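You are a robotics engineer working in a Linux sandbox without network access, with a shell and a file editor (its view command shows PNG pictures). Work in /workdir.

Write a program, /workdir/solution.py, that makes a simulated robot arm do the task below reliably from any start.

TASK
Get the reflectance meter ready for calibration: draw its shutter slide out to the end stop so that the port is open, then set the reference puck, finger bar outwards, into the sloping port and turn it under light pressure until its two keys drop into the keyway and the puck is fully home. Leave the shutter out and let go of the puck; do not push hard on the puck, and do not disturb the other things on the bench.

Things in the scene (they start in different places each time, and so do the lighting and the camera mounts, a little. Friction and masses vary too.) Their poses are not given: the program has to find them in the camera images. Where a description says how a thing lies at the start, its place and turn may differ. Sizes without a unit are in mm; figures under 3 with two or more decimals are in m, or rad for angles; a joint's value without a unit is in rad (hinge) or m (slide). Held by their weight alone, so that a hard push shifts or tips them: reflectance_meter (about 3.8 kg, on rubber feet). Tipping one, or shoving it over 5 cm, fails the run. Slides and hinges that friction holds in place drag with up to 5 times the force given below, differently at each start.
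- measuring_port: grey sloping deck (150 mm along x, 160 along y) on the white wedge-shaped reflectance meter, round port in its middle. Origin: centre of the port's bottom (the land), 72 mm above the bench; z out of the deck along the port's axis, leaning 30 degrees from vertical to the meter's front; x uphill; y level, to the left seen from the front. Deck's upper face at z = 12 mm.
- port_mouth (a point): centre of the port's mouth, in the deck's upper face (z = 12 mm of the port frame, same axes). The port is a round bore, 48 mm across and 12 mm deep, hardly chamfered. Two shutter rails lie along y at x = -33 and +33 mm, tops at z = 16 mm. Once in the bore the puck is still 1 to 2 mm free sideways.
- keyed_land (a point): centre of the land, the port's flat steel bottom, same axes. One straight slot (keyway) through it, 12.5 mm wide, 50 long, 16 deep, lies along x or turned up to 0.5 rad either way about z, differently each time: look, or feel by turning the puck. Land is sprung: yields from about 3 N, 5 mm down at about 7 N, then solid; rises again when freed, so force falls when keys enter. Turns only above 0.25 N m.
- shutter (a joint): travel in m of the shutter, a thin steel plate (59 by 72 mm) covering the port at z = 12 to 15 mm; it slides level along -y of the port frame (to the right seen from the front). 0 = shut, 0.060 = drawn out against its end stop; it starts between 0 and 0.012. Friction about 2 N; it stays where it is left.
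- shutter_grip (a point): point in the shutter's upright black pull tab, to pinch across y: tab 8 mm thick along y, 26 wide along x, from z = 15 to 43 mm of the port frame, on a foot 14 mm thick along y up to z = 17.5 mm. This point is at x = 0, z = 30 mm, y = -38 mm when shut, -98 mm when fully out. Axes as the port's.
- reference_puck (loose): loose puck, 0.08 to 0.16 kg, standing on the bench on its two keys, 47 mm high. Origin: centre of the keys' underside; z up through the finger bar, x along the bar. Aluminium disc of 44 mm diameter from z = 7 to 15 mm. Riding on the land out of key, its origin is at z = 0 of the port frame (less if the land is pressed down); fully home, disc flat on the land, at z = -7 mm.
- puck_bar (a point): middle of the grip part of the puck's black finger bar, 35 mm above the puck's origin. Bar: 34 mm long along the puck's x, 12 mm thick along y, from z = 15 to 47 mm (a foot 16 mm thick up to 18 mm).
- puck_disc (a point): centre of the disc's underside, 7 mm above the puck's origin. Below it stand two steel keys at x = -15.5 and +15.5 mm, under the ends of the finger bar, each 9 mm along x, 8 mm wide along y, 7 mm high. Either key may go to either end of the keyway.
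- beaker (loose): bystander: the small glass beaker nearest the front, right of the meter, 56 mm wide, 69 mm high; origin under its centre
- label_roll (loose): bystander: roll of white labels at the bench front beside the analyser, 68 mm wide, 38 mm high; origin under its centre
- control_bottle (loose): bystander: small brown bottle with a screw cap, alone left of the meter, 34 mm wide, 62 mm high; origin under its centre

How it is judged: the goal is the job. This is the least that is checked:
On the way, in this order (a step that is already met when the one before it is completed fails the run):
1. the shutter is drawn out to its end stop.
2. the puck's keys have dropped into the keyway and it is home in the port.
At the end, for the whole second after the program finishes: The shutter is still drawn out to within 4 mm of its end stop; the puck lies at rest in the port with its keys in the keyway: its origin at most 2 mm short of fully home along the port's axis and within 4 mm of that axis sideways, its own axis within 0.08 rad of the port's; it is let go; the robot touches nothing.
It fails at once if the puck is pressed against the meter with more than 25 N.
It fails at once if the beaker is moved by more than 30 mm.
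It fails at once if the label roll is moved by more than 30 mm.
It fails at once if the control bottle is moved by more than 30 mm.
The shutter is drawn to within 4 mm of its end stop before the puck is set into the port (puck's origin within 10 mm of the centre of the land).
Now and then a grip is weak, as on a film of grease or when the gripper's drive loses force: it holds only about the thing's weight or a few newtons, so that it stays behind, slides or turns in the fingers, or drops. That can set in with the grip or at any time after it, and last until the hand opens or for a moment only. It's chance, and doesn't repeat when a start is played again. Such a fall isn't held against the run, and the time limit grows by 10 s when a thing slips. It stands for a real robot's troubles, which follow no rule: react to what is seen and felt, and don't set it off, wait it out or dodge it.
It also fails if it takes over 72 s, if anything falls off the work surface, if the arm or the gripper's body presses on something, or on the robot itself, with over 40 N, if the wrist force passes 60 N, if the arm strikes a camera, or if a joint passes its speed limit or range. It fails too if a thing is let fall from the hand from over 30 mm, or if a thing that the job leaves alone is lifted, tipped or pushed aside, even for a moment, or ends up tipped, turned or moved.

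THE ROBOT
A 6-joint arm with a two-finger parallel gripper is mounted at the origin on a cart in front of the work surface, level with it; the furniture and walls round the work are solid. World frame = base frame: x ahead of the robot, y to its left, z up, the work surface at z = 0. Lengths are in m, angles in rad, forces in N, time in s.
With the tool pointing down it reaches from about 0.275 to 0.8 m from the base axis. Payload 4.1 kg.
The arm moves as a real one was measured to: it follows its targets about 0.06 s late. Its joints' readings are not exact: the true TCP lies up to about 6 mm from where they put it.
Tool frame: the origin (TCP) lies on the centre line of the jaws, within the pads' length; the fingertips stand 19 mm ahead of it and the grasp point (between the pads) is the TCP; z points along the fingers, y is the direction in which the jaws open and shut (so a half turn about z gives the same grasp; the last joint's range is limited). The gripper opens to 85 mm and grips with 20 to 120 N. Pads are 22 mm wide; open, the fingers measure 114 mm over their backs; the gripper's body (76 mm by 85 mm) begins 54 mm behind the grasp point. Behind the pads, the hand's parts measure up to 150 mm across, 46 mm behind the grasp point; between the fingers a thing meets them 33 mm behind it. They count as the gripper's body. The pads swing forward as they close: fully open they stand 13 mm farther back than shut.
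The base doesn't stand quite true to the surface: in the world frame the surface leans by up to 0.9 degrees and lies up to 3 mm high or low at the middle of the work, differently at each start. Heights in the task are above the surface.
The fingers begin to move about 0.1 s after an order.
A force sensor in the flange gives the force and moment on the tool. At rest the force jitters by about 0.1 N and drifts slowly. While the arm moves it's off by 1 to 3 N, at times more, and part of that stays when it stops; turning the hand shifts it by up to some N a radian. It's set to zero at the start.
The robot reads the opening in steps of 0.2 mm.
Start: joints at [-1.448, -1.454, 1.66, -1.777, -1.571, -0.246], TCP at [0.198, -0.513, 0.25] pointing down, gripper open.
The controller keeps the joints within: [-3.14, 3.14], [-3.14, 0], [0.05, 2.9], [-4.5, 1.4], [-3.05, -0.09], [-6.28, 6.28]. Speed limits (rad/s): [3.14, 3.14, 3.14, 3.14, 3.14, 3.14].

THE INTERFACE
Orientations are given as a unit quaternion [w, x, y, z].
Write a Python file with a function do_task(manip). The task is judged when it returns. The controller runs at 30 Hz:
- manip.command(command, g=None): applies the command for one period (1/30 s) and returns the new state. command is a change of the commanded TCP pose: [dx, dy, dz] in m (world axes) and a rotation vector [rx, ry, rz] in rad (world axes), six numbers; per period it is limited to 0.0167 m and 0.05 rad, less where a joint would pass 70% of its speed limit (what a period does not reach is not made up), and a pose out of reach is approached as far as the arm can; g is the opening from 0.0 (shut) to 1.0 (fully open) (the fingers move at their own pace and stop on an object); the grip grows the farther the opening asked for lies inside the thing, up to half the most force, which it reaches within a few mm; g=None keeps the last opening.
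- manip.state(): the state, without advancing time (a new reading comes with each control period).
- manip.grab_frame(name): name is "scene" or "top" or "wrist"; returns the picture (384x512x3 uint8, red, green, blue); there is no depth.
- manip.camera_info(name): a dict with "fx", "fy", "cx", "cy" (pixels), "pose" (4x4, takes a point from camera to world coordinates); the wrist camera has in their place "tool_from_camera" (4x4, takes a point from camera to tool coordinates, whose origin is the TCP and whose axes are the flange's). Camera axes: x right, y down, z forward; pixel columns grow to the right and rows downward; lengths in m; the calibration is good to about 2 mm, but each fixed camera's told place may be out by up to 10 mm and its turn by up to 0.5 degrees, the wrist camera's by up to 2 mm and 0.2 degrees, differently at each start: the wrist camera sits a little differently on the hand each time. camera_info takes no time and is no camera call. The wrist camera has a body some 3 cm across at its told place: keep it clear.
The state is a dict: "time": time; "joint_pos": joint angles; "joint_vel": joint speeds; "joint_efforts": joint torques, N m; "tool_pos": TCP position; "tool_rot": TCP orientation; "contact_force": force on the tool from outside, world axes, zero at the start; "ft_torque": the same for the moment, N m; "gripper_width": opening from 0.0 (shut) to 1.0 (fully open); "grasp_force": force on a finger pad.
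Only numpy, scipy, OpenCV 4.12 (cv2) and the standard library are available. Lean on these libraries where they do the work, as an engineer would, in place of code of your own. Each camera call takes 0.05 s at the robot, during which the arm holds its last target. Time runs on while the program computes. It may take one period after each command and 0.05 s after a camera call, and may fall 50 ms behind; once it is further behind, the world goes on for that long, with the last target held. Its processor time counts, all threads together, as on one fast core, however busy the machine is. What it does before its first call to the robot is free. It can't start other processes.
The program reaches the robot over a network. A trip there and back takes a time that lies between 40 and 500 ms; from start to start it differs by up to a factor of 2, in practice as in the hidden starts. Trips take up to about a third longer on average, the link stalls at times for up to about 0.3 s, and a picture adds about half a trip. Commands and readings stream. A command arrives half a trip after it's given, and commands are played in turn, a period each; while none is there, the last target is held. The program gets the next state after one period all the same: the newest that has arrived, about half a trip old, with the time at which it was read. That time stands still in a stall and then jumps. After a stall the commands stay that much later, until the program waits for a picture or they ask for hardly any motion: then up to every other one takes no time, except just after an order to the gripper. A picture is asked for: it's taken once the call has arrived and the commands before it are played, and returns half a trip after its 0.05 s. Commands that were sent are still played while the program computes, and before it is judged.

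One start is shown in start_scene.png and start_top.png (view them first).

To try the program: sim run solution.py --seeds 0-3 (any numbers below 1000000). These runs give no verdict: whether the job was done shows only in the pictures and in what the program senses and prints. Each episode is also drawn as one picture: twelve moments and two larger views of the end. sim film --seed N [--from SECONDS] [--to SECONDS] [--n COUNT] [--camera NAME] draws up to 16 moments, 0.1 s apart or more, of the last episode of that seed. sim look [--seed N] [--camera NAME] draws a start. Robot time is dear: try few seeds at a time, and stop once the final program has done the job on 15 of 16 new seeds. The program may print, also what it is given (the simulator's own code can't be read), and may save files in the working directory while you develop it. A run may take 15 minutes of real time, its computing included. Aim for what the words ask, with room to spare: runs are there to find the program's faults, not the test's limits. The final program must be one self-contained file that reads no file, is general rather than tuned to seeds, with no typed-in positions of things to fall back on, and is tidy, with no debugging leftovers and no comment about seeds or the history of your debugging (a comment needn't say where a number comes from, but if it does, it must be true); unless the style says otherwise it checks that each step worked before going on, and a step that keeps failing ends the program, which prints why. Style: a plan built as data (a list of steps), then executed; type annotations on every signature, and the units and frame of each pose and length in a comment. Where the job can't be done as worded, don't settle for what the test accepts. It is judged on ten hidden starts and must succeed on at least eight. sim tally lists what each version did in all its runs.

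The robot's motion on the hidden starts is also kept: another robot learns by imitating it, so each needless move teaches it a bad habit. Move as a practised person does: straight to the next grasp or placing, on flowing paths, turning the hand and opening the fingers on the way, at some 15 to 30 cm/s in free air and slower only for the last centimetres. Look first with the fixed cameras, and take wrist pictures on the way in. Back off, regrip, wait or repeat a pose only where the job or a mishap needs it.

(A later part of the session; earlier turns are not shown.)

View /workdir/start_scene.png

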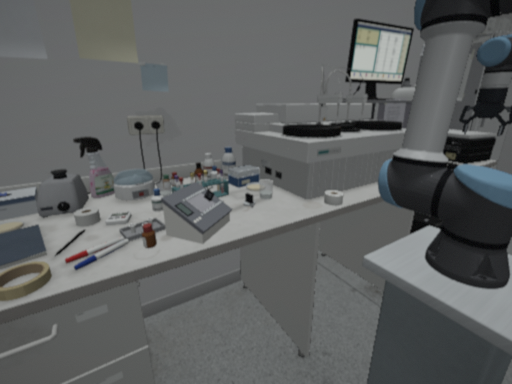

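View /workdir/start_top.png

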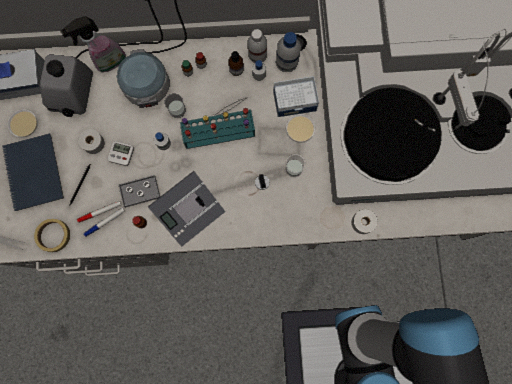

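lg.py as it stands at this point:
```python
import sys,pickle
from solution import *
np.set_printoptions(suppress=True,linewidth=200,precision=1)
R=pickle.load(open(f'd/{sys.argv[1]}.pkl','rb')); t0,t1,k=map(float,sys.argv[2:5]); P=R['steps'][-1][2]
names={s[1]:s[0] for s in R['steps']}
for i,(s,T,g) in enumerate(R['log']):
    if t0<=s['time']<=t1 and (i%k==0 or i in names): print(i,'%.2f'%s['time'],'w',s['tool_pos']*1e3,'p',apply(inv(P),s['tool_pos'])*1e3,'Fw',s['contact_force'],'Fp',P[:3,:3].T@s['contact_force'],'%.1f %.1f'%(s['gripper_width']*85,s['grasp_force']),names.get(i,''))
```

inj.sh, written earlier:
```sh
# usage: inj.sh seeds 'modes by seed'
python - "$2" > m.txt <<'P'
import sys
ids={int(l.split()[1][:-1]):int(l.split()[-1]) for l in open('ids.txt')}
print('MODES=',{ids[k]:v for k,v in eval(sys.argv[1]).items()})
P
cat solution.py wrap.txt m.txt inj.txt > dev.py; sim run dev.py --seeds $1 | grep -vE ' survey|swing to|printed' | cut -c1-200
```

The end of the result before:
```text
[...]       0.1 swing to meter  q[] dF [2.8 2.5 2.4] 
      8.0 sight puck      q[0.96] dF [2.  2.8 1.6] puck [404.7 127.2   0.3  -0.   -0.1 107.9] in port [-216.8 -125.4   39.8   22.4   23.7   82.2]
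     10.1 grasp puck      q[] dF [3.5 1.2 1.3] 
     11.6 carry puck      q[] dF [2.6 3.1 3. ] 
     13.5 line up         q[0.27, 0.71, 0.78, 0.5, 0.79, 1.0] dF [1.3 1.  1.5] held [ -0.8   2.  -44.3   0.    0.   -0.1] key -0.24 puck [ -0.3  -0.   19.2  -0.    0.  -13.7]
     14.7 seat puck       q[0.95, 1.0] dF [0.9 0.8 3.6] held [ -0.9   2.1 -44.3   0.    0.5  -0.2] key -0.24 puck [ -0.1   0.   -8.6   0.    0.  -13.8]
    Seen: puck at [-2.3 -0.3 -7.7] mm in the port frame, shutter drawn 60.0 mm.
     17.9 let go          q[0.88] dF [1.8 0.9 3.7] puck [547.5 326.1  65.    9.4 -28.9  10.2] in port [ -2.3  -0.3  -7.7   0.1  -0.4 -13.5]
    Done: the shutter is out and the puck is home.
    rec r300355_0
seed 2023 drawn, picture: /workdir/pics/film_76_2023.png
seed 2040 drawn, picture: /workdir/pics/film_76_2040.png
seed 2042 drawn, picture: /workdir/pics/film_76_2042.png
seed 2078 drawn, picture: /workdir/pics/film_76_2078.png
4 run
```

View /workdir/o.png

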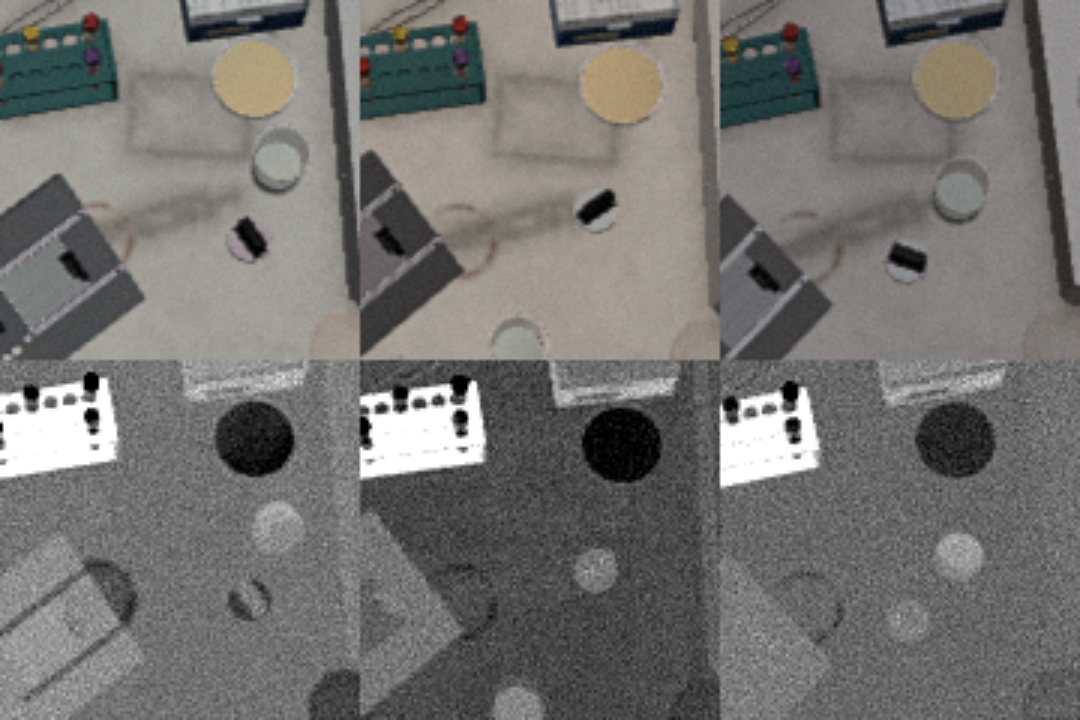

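```bash
cd /workdir && cat -n solution.py | sed -n 1,480p
```

```bash
cd /workdir && cat -n solution.py | sed -n 480,1000p
```

```bash
cd /workdir && python lg.py r267430_0 11 12.6 1; cat wrap.txt; cat inj.sh; sim tally | tail -30
```

```text
     1	"""Draw the reflectance meter's shutter out and seat the reference puck in the keyed port.
     2	
     3	Frames: "world" is the robot's base frame; "port", "puck" and "tool" are those of the task.
     4	A Pose is a 4x4 matrix that takes points (m) from a frame to its parent, which is the world
     5	unless a comment names another. Lengths are in m, angles in rad, forces in N and times in s,
     6	except where a comment says mm.
     7	"""
     8	from __future__ import annotations
     9	
    10	import itertools
    11	from dataclasses import dataclass, field
    12	from functools import cached_property, partial
    13	from typing import Any, Callable, Iterable, NoReturn, Sequence
    14	
    15	import cv2
    16	import numpy as np
    17	from numpy.linalg import inv, norm
    18	from scipy.ndimage import convolve1d, map_coordinates, maximum_filter1d, uniform_filter
    19	from scipy.optimize import least_squares
    20	from scipy.spatial.transform import Rotation, Slerp
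    21	
    22	Array = np.ndarray
    23	Pose = np.ndarray
    24	Leg = tuple[Pose, float]  # tool pose to pass (world) and the speed towards it (m/s)
    25	MM = 1e-3
    26	
    27	
    28	class StepFailed(Exception):
    29	    """A step's check failed; `resume` names the step to go on from, if not the same one."""
    30	
    31	    def __init__(self, reason: str, resume: str | None = None) -> None:
    32	        super().__init__(reason)
    33	        self.resume = resume
    34	
    35	
    36	# ---------------------------------------------------------------- geometry
    37	
    38	def pose(shift: Sequence[float] = (0, 0, 0), turn: Sequence[float] = (0, 0, 0)) -> Pose:
    39	    """Pose from a shift (m) and a rotation vector (rad), both in the parent frame."""
    40	    result = np.eye(4)
    41	    result[:3, :3] = cv2.Rodrigues(np.array(turn, float))[0]
    42	    result[:3, 3] = shift
    43	    return result
    44	
    45	
    46	def apply(frame: Pose, points: Array) -> Array:
    47	    """Take points (m) from a frame to its parent."""
    48	    return np.asarray(points) @ frame[:3, :3].T + frame[:3, 3]
    49	
    50	
    51	def turn_between(start: Pose, end: Pose) -> Array:
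    52	    """Rotation vector (rad, parent axes) from one pose to another."""
    53	    return Rotation.from_matrix(end[:3, :3] @ start[:3, :3].T).as_rotvec()
    54	
    55	
    56	def part_way(start: Pose, end: Pose, share: float) -> Pose:
    57	    """The pose a share (0 to 1) of the straight way from one pose to another."""
    58	    return pose(share * (end - start)[:3, 3]) @ start @ pose(turn=share * start[:3, :3].T @ turn_between(start, end))
    59	
    60	
    61	def heading(frame: Pose) -> float:
    62	    """Angle (rad) of a frame's x axis about its parent's z axis."""
    63	    return float(np.arctan2(frame[1, 0], frame[0, 0]))
    64	
    65	
    66	def box(x: Sequence[float], y: Sequence[float], z: Sequence[float]) -> Array:
    67	    """Corners (m) of a box given by its limits in mm."""
    68	    return np.array(list(itertools.product(x, y, z))) * MM
    69	
    70	
    71	def line(start: Sequence[float], end: Sequence[float], lighter: Sequence[float], count: int) -> Array:
    72	    """Samples of a straight edge given in mm: rows of point (m), direction, direction to the lighter side."""
    73	    points = np.linspace(start, end, 2 * count + 1)[1::2] * MM
    74	    return np.hstack([points, np.tile(np.r_[np.subtract(end, start) * MM, lighter], (count, 1))])
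    75	
    76	
    77	def grid(half: Sequence[float], step: float) -> Array:
    78	    """Points (m) in the plane z = 0 within +-half (m) of the origin, indexed [x, y]."""
    79	    axes = [np.arange(-round(h / step), round(h / step) + 1) * step for h in half]
    80	    return np.stack(np.meshgrid(*axes, [0.0], indexing="ij"), axis=-1)[:, :, 0]
    81	
    82	
    83	# ---------------------------------------------------------------- the things and the hand
    84	
    85	FACING = pose(turn=(np.pi, 0, 0))  # tool pointing along -z of a frame, x axes alike
    86	HALF_TURN = pose(turn=(0, 0, np.pi))  # leaves the puck looking the same
    87	SLOPE = pose(turn=(0, -np.pi / 6, 0))  # port frame in a level frame of the same origin
    88	
    89	# Port frame, m.
    90	TAB_SHUT_Y, TAB_OUT_Y = -0.038, -0.098  # centre of the pull tab
    91	TAB_GRASP_Z = 0.042  # TCP, fingertips clear of the tab's foot
    92	RIM_Z, LAND_Z, HOME_Z = 0.005, 0.0, -0.007  # puck origin: disc on the rim, keys on the land, home
    93	PRESSED_Z = HOME_Z - 0.004  # puck origin, the sprung land just short of solid
    94	HOVER_Z = 0.019  # puck origin, keys just above the rails
    95	DRAWN_SHUTTER = [box((-30, 30), (-103, -30), (12, 15)), box((-13, 13), (-105, -91), (12, 43))]
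    96	DECK_OUTLINE = np.vstack(
    97	    [line((side * 75, -78, 12), (side * 75, 78, 12), (side, 0, 0), 24) for side in (-1, 1)]
    98	    + [line((side * 40, y, 12), (side * 73, y, 12), (0, y / 80, 0), 8) for side in (-1, 1) for y in (-80, 80)])
    99	DECK_DETAIL = np.vstack([
   100	    line((30.6, -25, 16), (30.6, 35, 16), (1, 0, 0), 8),  # upper rail
   101	    line((-36.4, -78, 16), (-36.4, 35, 16), (1, 0, 0), 16),  # lower rail
   102	    line((-12, 45.7, 13), (32, 45.7, 13), (0, -1, 0), 12),  # display
   103	    line((-12, 73.7, 13), (32, 73.7, 13), (0, 1, 0), 8)])
   104	
   105	# Puck frame, m.
   106	PUCK_GRASP_Z = 0.043  # TCP, fingertips clear of the bar's foot
   107	BAR = [box((-16, 16), (-5.5, 5.5), (16, 46.3)), box((-18.4, 18.4), (-7.8, 7.8), (15, 18))]  # bar, foot, as they look
   108	DISC_CORNERS = np.array([(22 * np.cos(a), 22 * np.sin(a), 15) for a in np.arange(16) * np.pi / 8]) * MM
   109	DISC = np.vstack([DISC_CORNERS, DISC_CORNERS - (0, 0, 0.008)])
   110	KEYS = box((-20, 20), (-4, 4), (0, 7))
   111	LEANING = pose((0, 0, 0.0015), (0.37, 0, 0))  # tipped onto its rim, in the frame it has when standing
   112	
   113	# The hand; openings in m.
   114	FULL_OPENING, READY_OPENING, RELEASE_OPENING = 0.085, 0.030, 0.026
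   115	WRIST_RADIUS = 0.045  # m
   116	HAND_BODY = [  # tool frame, m, at the ready opening
   117	    box((-38, 38), (-43, 43), (-150, -54)),  # housing
   118	    np.vstack([box((-15, 15), (-68, 68), (-100, -68)), box((-17, 17), (-50, 50), (-30,)),
   119	               box((-17, 17), (-32, 32), (-14,))]),  # links
   120	    box((62, 98), (6, 42), (-150, -105))]  # camera
   121	
   122	
   123	def fingers(opening: float) -> list[Array]:
   124	    """Boxes (m, tool frame) round the two knuckles, fingers and pads, in that order, at a small opening (m)."""
   125	    half = opening / 2 / MM
   126	    parts = [(17, 33, (-46, -18)), (7, 15, (-20, 17)), (11.5, 8, (-20, 18))]  # mm: half width, thickness, z
   127	    return [box((-x, x), (side * half, side * (half + y)), z) for x, y, z in parts for side in (-1, 1)]
   128	
   129	
   130	def wrist_points(tool: Pose) -> Array:
   131	    """Points (m, world) on the centre line of the arm's wrist and forearm end, for a tool pose (world)."""
   132	    length, link, offset = 0.254, 0.100, 0.133  # m: TCP to joint 5, on to joint 4, on to the arm's plane
   133	    fifth = tool[:3, 3] - length * tool[:3, 2]
   134	    bearing = np.arctan2(fifth[1], fifth[0]) - np.arcsin(min(offset / norm(fifth[:2]), 1))
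   135	    right = np.array([np.sin(bearing), -np.cos(bearing), 0])
   136	    inwards = np.cross(tool[:3, 2], right)
   137	    fourth = fifth + link * inwards / norm(inwards)
   138	    corners = [fifth + 0.10 * tool[:3, 2], fifth, fourth, fourth + (offset + 0.015) * right]
   139	    return np.vstack([np.linspace(start, end, 6) for start, end in zip(corners, corners[1:])])
   140	
   141	
   142	def fill(solids: Sequence[Array]) -> Array:
   143	    """Points (m) spread over convex solids that are given by their corners."""
   144	    chords = [np.linspace(solid[:, None], solid[None], 7).reshape(-1, 3) for solid in solids]
   145	    return np.unique(np.vstack(chords).round(4), axis=0)
   146	
   147	
   148	def least_gap(*beyond: Array) -> float:
   149	    """Least distance (m, negative inside) of points from a block, given how far out they lie on square axes."""
   150	    return float(np.min(norm(np.maximum(beyond, 0), axis=0) + np.minimum(np.max(beyond, axis=0), 0)))
   151	
   152	
   153	def gap_to_meter(points: Array) -> float:
   154	    """Least gap (m) from points (m, port frame) to the meter with its shutter drawn."""
   155	    level_x = apply(SLOPE, points)[:, 0]
   156	    wedge = least_gap(abs(points[:, 1]) - 0.080, np.maximum(points[:, 2] - 0.012, abs(level_x + 0.005) - 0.067))
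   157	    return min(wedge, *(least_gap(*np.maximum(part.min(axis=0) - points, points - part.max(axis=0)).T)
   158	                        for part in DRAWN_SHUTTER))
   159	
   160	
   161	def gap_to_analyser(points: Array) -> float:
   162	    """Least gap (m) to the analyser from points (m, world axes, origin on the bench under its carousel)."""
   163	    x, y, z = points.T
   164	    body = least_gap(-0.130 - x, y - 0.120, z - 0.150)
   165	    lid = least_gap(-0.150 - x, y - 0.148, np.maximum(0.150 - z, z - 0.235))
   166	    return min(body, lid, least_gap(np.hypot(x, y) - 0.122, z - 0.268))
   167	
   168	
   169	def gap_to_beaker(points: Array) -> float:
   170	    """Least gap (m) to the beaker from points (m, in an upright frame on the bench under it)."""
   171	    return least_gap(norm(points[:, :2], axis=1) - 0.028, points[:, 2] - 0.069)
   172	
   173	
   174	# ---------------------------------------------------------------- seeing
   175	
   176	BENCH, BENCH_REACH = pose((0.58, 0.2, 0)), (0.2, 0.45)  # middle and half sizes (m, world) of the area searched
   177	GOOD_FIT, SURE_FIT = 0.6, 0.79  # share of a model's edges found in place
   178	
   179	
   180	@dataclass
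   181	class View:
   182	    """A picture and the camera that took it."""
   183	
   184	    image: Array  # rows x columns x RGB
   185	    lens: Array  # 3x3 camera matrix, pixels
   186	    camera: Pose  # world
   187	    hidden: Array  # 1 at the pixels where something known is in the way
   188	
   189	    def project(self, frame: Pose, points: Array) -> Array:
   190	        """Pixels of points (m) that are given in a frame."""
   191	        rays = apply(inv(self.camera) @ frame, points) @ self.lens.T
   192	        return rays[..., :2] / rays[..., 2:]
   193	
   194	    def without(self, frame: Pose, solids: Sequence[Array]) -> View:
   195	        """The same view, hiding what lies behind convex solids (corners in m, in a frame)."""
   196	        hidden = self.hidden.copy()
   197	        for solid in solids:
   198	            cv2.fillConvexPoly(hidden, cv2.convexHull(self.project(frame, solid).round().astype(np.int32)), 1)
   199	        return View(self.image, self.lens, self.camera, hidden)
   200	
   201	    def shaded(self, shade: Array) -> View:
   202	        """The same view, with another measure (0 to 255 for each pixel) in place of the brightness."""
   203	        return View(np.dstack([shade.clip(0, 255).astype(np.uint8)] * 3), self.lens, self.camera, self.hidden)
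   204	
   205	    @cached_property
   206	    def grey(self) -> Array:
   207	        """Smoothed brightness; NaN at the hidden pixels."""
   208	        grey = cv2.GaussianBlur(cv2.cvtColor(self.image, cv2.COLOR_RGB2GRAY).astype(np.float32), (0, 0), 0.6)
   209	        grey[self.hidden > 0] = np.nan
   210	        return grey
   211	
   212	    @cached_property
   213	    def filled(self) -> Array:
   214	        """Smoothed brightness; a middling shade at the hidden pixels."""
   215	        return np.nan_to_num(self.grey, nan=np.nanmedian(self.grey))
   216	
   217	    def read(self, pixels: Array) -> Array:
   218	        """Brightness at pixels; NaN where they are hidden or outside the picture."""
   219	        return map_coordinates(self.grey, [pixels[..., 1], pixels[..., 0]], order=1, cval=np.nan)
   220	
   221	
   222	def match(view: View, plane: Pose, reach: Sequence[float], paint: Callable[[Array, Array], Array],
   223	          size: float, step: float, turns: Sequence[float]) -> tuple[Pose, float]:
   224	    """Find a flat pattern within +-reach (m) of a plane's origin; return its pose and the correlation.
   225	
   226	    paint(x, y) gives the pattern's shade at mm in its own frame, out to +-size (m); step is in m.
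   227	    """
   228	    area, patch = grid(np.add(reach, size), step), grid((size, size), step)
   229	    seen = view.read(view.project(plane, area))
   230	    seen = np.nan_to_num(seen, nan=np.nanmedian(seen) if np.isfinite(seen).any() else 0.0)
   231	    half = len(patch) // 2
   232	    variance = (uniform_filter(seen ** 2, len(patch)) - uniform_filter(seen, len(patch)) ** 2).clip(0)
   233	    contrast = np.sqrt(variance / (variance + 12 ** 2))[half:-half, half:-half]  # faint stains count for little
   234	    best, best_score = plane, -1.0
   235	    for turn in turns:
   236	        local = apply(pose(turn=(0, 0, -turn)), patch) / MM
   237	        template = cv2.GaussianBlur(paint(local[..., 0], local[..., 1]).astype(np.float32), (0, 0), 0.8)
   238	        _, score, _, (j, i) = cv2.minMaxLoc(cv2.matchTemplate(seen, template, cv2.TM_CCOEFF_NORMED) * contrast)
   239	        if score > best_score:
   240	            best, best_score = plane @ pose(area[i + half, j + half], (0, 0, turn)), score
   241	    return best, best_score
   242	
   243	
   244	def paint_deck(x: Array, y: Array) -> Array:
   245	    """Shade of the deck, shutter, rails and display at (x, y), mm in the port frame."""
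   246	    shade = np.where((abs(x) < 75) & (abs(y) < 80), 0.4, 1.0)
   247	    shade[(abs(x) < 30) & (abs(y + 12) < 36)] = 0.6
   248	    shade[(abs(abs(x) - 33) < 4) & (abs(y + 21.5) < 58.5)] = 0.9
   249	    shade[(abs(x - 10) < 25) & (abs(y - 60) < 14)] = 0.25
   250	    return shade
   251	
   252	
   253	def paint_bar(x: Array, y: Array) -> Array:
   254	    """Shade of the finger bar from above at (x, y), mm in the puck frame."""
   255	    return 1.0 - ((abs(x) < 18) & (abs(y) < 8))
   256	
   257	
   258	def paint_carousel(x: Array, y: Array) -> Array:
   259	    """Shade of the analyser's big black carousel at (x, y), mm from its centre."""
   260	    return 1.0 - (np.hypot(x, y) < 120)
   261	
   262	
   263	def paint_keyway(x: Array, y: Array) -> Array:
   264	    """Shade of the land at (x, y), mm from its centre with x along the keyway."""
   265	    return 1.0 - (abs(y) < 6.25)
   266	
   267	
   268	def fit_edges(view: View, guess: Pose, rounds: Sequence[tuple[int, Callable[[Pose], Array]]],
   269	              spread: Sequence[float]) -> tuple[Pose, float]:
   270	    """Move a model onto the picture's edges; return its pose and the share of its edges found in place.
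   271	
   272	    Each round has a search reach (pixels) and a function that gives, for a pose, edge samples
   273	    as `line` does. spread is the doubt in the guess along (m) and about (rad) its own axes.
   274	    """
   275	    def moved(by: Array) -> Pose:
   276	        return guess @ pose(by[:3] * spread[:3], by[3:] * spread[3:])
   277	
   278	    def errors(by: Array) -> Array:
   279	        misses = np.sum((view.project(moved(by), points) - hits) * normals, axis=1)[found]
   280	        return np.r_[misses / (1 + (4 * misses / reach) ** 2) ** 0.35, by]
   281	
   282	    change = np.zeros(6)
   283	    for reach, edges in rounds:
   284	        frame = moved(change)
   285	        points, along, lighter = np.hsplit(edges(frame), 3)
   286	        pixels = view.project(frame, points)
   287	        normals = (view.project(frame, points + along * MM) - pixels)[:, ::-1] * (1, -1)
   288	        normals /= norm(normals, axis=1, keepdims=True)
   289	        sense = np.sign(np.sum((view.project(frame, points + lighter * MM) - pixels) * normals, axis=1))[:, None]
   290	        offsets = np.arange(-reach - 1, reach + 1.1, 0.25)
   291	        profiles = view.read(pixels[:, None] + offsets[:, None] * normals[:, None])
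   292	        visible = np.isfinite(profiles).all(axis=1)
   293	        rises = np.nan_to_num(profiles[:, 8:] - profiles[:, :-8])
   294	        rises = np.where(sense, rises * sense, abs(rises))
   295	        crests = (rises > 5) & (rises == maximum_filter1d(rises, 9, axis=1)) & (abs(offsets[4:-4]) < reach)
   296	        peaks = (crests * np.sqrt(abs(rises)) * np.exp(-1.5 * (offsets[4:-4] / reach) ** 2)).argmax(axis=1)
   297	        found = visible & crests.any(axis=1)
   298	        hits = pixels + offsets[peaks + 4, None] * normals
   299	        change = least_squares(errors, change, ftol=1e-3, max_nfev=12).x
   300	    return moved(change), np.sum(abs(errors(change)[:-6]) < 0.7) / max(visible.sum(), 25)
   301	
   302	
   303	def puck_edges(view: View, puck: Pose, rims: bool) -> Array:
   304	    """Edge samples (puck frame) of the black bar's outline and perhaps the disc's rims, as the view has them."""
   305	    outlines = [view.project(puck, solid).astype(np.float32) for solid in BAR]
   306	    hulls = [cv2.convexHull(outline) for outline in outlines]
   307	    eye = apply(inv(puck), view.camera[:3, 3])
   308	
   309	    def clear_of(samples: Array, covers: Sequence[Array], margin: float) -> Array:
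   310	        return samples[[all(cv2.pointPolygonTest(cover, pixel, True) < -margin for cover in covers)
   311	                        for pixel in view.project(puck, samples[:, :3]).tolist()]]
   312	
   313	    samples = []
   314	    for solid, outline, other in zip(BAR, outlines, hulls[::-1]):
   315	        corners = solid[cv2.convexHull(outline, returnPoints=False)[:, 0]]
   316	        for start, end in zip(corners, np.roll(corners, 1, axis=0)):
   317	            outwards = (start + end) / 2 - solid.mean(axis=0)
   318	            count = int(norm(end - start) / 0.0025)
   319	            if count > 1:
   320	                samples.append(clear_of(line(start / MM, end / MM, outwards, count), [other], 0.5))
   321	    for start, end in zip(DISC_CORNERS, np.roll(DISC_CORNERS, 1, axis=0)) if rims else ():
   322	        inwards = -(start + end) * (1, 1, 0)
   323	        side_shows = inwards @ (eye - start) < 0
   324	        samples.append(clear_of(line(start / MM, end / MM, inwards * side_shows, 2), hulls, 4))
   325	        if side_shows:
   326	            samples.append(clear_of(line(start / MM - (0, 0, 8), end / MM - (0, 0, 8), (0, 0, 0), 2), hulls, 4))
   327	    return np.vstack(samples)
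   328	
   329	
   330	def find_meter(view: View) -> tuple[Pose, float]:
   331	    """Port pose and the fit's quality (0 to 1), searching the bench in a view from above."""
   332	    plane = BENCH @ pose((0, 0, 0.082))  # m, world: level with the deck's middle
   333	    deck, _ = match(view, plane, BENCH_REACH, lambda x, y: paint_deck(x * 1.1, y), 0.1, 0.004,
   334	                    np.radians(np.arange(-60, 91, 5)))
   335	    sloping = np.hstack([apply(SLOPE, part) for part in np.hsplit(DECK_OUTLINE, 3)])
   336	    land = deck @ pose((0.006, 0, -0.010))  # m, level frame: from the deck's middle to the land's
   337	    level, quality = fit_edges(view, land, [(reach, lambda _: sloping) for reach in (4, 3)],
   338	                               (0.02, 0.02, 0.001, 0.001, 0.001, 0.1))
   339	    return level @ SLOPE, quality
   340	
   341	
   342	def refine_port(view: View, port: Pose, doubt: float) -> tuple[Pose, float]:
   343	    """Port pose and the fit's quality from a wrist view, given a guess that is good to doubt (m)."""
   344	    reaches = (6, 3, 3)  # pixels
   345	    if doubt > 0.005:
   346	        face = pose((0, 0, 0.014))  # m, port frame: between the deck and the rails' tops
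   347	        deck, _ = match(view, port @ face, (doubt, doubt), paint_deck, 0.09, 0.0015, [0.0])
   348	        port, reaches = deck @ inv(face), (12, *reaches)
   349	    edges = np.vstack([DECK_OUTLINE, DECK_DETAIL])
   350	    rounds = [(reach, lambda _: edges) for reach in reaches]
   351	    return fit_edges(view, port, rounds, (doubt, doubt, doubt, 0.006, 0.006, 0.03))
   352	
   353	
   354	def find_tab(view: View, port: Pose) -> float:
   355	    """y (m, port frame) of the pull tab: the darkest stretch along the upper end of its foot."""
   356	    step, foot = 0.0005, 0.014  # m
   357	    strip = grid((0.001, 0.045), step) + (0.0115, (TAB_SHUT_Y + TAB_OUT_Y) / 2, 0.0175)
   358	    shade = np.nan_to_num(view.read(view.project(port, strip)), nan=255).mean(axis=0)
   359	    shade = uniform_filter(np.minimum(shade, shade.min() + 35), round(foot / step))
   360	    return float(strip[0, shade.argmin(), 1])
   361	
   362	
   363	def find_keyway(view: View, port: Pose) -> tuple[float, float]:
   364	    """Turn (rad) of the keyway about the port's axis, and the correlation."""
   365	    slot, score = match(view, port, (0.001, 0.002), paint_keyway, 0.013, 0.0005, np.arange(-0.6, 0.61, 0.02))
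   366	    return heading(inv(port) @ slot), score
   367	
   368	
   369	def find_standing_puck(view: View) -> tuple[Pose, float]:
   370	    """Rough pose of the upright puck and the correlation, searching the bench in a view from above."""
   371	    middle = pose((0, 0, 0.033))  # m, puck frame: middle of the bar
   372	    view = view.shaded(view.image.max(axis=2))  # only black is dark in all colours
   373	    bar, score = match(view, BENCH @ middle, BENCH_REACH, paint_bar, 0.026, 0.002, np.arange(18) * np.pi / 18)
   374	    return bar @ inv(middle), score
   375	
   376	
   377	def find_beaker(view: View, near: Pose) -> Pose | None:
   378	    """Frame (world) under the beaker, known by its greenish liquid, if it stands close to a frame on the bench."""
   379	    liquid = pose((0, 0, 0.025))  # m above the bench
   380	    view = view.shaded(128 + 6 * (view.image[..., 1].astype(int) - view.image[..., 0]))
   381	    disc, score = match(view, near @ liquid, (0.13, 0.13), lambda x, y: np.hypot(x, y) < 24, 0.036, 0.002, [0.0])
   382	    return disc @ inv(liquid) if score > 0.6 else None
   383	
   384	
   385	def find_new_black(view: View, before: View) -> tuple[Array, float]:
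   386	    """Place (m, world, at the bar's height) that darkened most between two top views, and by what share."""
   387	    plane, step = BENCH @ pose((0, 0, 0.025)), 0.002  # m, world
   388	    area = grid(BENCH_REACH, step)
   389	    now, then = (picture.read(picture.project(plane, area)) + 10 for picture in (view, before))
   390	    ratio = now / np.nan_to_num(then, nan=np.nanmedian(then))
   391	    darkening = cv2.blur(np.nan_to_num(1 - ratio / np.nanmedian(ratio)).clip(0, 1), (9, 9))
   392	    _, share, _, (j, i) = cv2.minMaxLoc(darkening)
   393	    return apply(plane, area[i, j]), share
   394	
   395	
   396	def match_puck(view: View, guess: Pose, up: Array, reach: int) -> tuple[Pose, float]:
   397	    """Slide a puck over its support (normal `up`, world) by +-reach pixels to suit the view; pose and correlation."""
   398	    middle, half = np.array([0, 0, 0.025]), 64  # m in the puck frame; pixels
   399	    centre = view.project(guess, middle)
   400	    template = np.full((2 * half + 1, 2 * half + 1), 0.7, np.float32)
   401	    for solid, shade in zip([DISC, *BAR], (0.8, 0.1, 0.1)):
   402	        outline = (view.project(guess, solid) - centre + half).round().astype(np.int32)
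   403	        cv2.fillConvexPoly(template, cv2.convexHull(outline), shade)
   404	    size = 2 * (half + reach) + 1
   405	    scores = cv2.matchTemplate(cv2.getRectSubPix(view.filled, (size, size), centre), template, cv2.TM_CCOEFF_NORMED)
   406	    _, score, _, corner = cv2.minMaxLoc(scores)
   407	    ray = view.camera[:3, :3] @ inv(view.lens) @ np.r_[centre + corner - reach, 1]
   408	    sight = apply(guess, middle) - view.camera[:3, 3]
   409	    return pose(ray * (sight @ up) / (ray @ up) - sight) @ guess, score
   410	
   411	
   412	def refine_puck(view: View, guesses: Iterable[Pose], spread: Sequence[float]) -> tuple[Pose, float]:
   413	    """Best fit of the puck from guesses, likeliest first, stopping at a sure one; spread as in fit_edges."""
   414	    bar, whole = partial(puck_edges, view, rims=False), partial(puck_edges, view, rims=True)
   415	    rounds = [(12, bar), (6, bar), (4, whole), (3, whole), (3, whole)]  # from afar the two rims get mixed up
   416	    fits = []
   417	    for rank, guess in enumerate(guesses):
   418	        puck, quality = fit_edges(view, guess, rounds, spread)
   419	        fits.append((puck, quality - 0.01 * rank))  # a less likely guess has to fit better
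   420	        if quality > SURE_FIT:
   421	            break
   422	    return max(fits, key=lambda fit: fit[1])
   423	
   424	
   425	# ---------------------------------------------------------------- moving
   426	
   427	RATE = 30  # control periods per s
   428	FAST, CARRY, NEAR = 0.28, 0.20, 0.08  # m/s
   429	TURN_SPEED = 1.3  # rad/s
   430	PAD_GIVE = 0.001  # m, by which the opening reads less than the thing held
   431	
   432	
   433	class Arm:
   434	    """Streams tool poses to the robot and keeps its newest readings."""
   435	
   436	    def __init__(self, manip: Any) -> None:
   437	        self.manip = manip
   438	        self.state = manip.state()
   439	        self.target = self.tool  # commanded tool pose, world
   440	        self.stride = np.zeros(3)  # last commanded shift, m, world
   441	        self.fresh = True  # False while the link is stalled
   442	
   443	    @property
   444	    def tool(self) -> Pose:
   445	        """Measured tool pose, world."""
   446	        return pose(self.state["tool_pos"], Rotation.from_quat(self.state["tool_rot"], scalar_first=True).as_rotvec())
   447	
   448	    @property
   449	    def opening(self) -> float:
   450	        """Measured opening of the fingers, m."""
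   451	        return self.state["gripper_width"] * FULL_OPENING
   452	
   453	    def force(self, frame: Pose) -> Array:
   454	        """Force (N) on the tool along a frame's axes, with the sensor's offset in it."""
   455	        return frame[:3, :3].T @ self.state["contact_force"]
   456	
   457	    def step(self, target: Pose, opening: float | None = None) -> None:
   458	        """Command a tool pose (world) and perhaps an opening (m) for one period."""
   459	        change = np.r_[target[:3, 3] - self.target[:3, 3], turn_between(self.target, target)]
   460	        before = self.state["time"]
   461	        self.state = self.manip.command(change, None if opening is None else opening / FULL_OPENING)
   462	        self.target, self.stride, self.fresh = target, change[:3], self.state["time"] > before
   463	
   464	    def hold(self, seconds: float, opening: float | None = None) -> None:
   465	        """Stay in place, perhaps ordering an opening (m)."""
   466	        for _ in range(round(seconds * RATE)):
   467	            self.step(self.target, opening)
   468	
   469	    def move(self, legs: Sequence[Leg], opening: float | None = None, blend: float = 0.4,
   470	             stop: Callable[[], bool] = lambda: False) -> bool:
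   471	        """Follow the legs as one path, rounded over `blend` s. False if stop() cut it short."""
   472	        poses = np.array([self.target] + [target for target, _ in legs])
   473	        spans = [max(norm((end - start)[:3, 3]) / speed, norm(turn_between(start, end)) / TURN_SPEED, 1e-3)
   474	                 for start, (end, speed) in zip(poses, legs)]
   475	        times = np.cumsum([0, *spans])
   476	        window = np.hanning(round(blend * RATE) + 2)[1:-1]
   477	        ticks = np.clip(np.arange(1 - len(window) // 2, times[-1] * RATE + len(window) // 2 + 1) / RATE, 0, times[-1])
   478	        places = np.stack([np.interp(ticks, times, poses[:, axis, 3]) for axis in range(3)], axis=1)
   479	        turns = Slerp(times, Rotation.from_matrix(poses[:, :3, :3]))(ticks).as_matrix()
   480	        places, turns = (convolve1d(track, window / window.sum(), axis=0, mode="nearest") for track in (places, turns))
```

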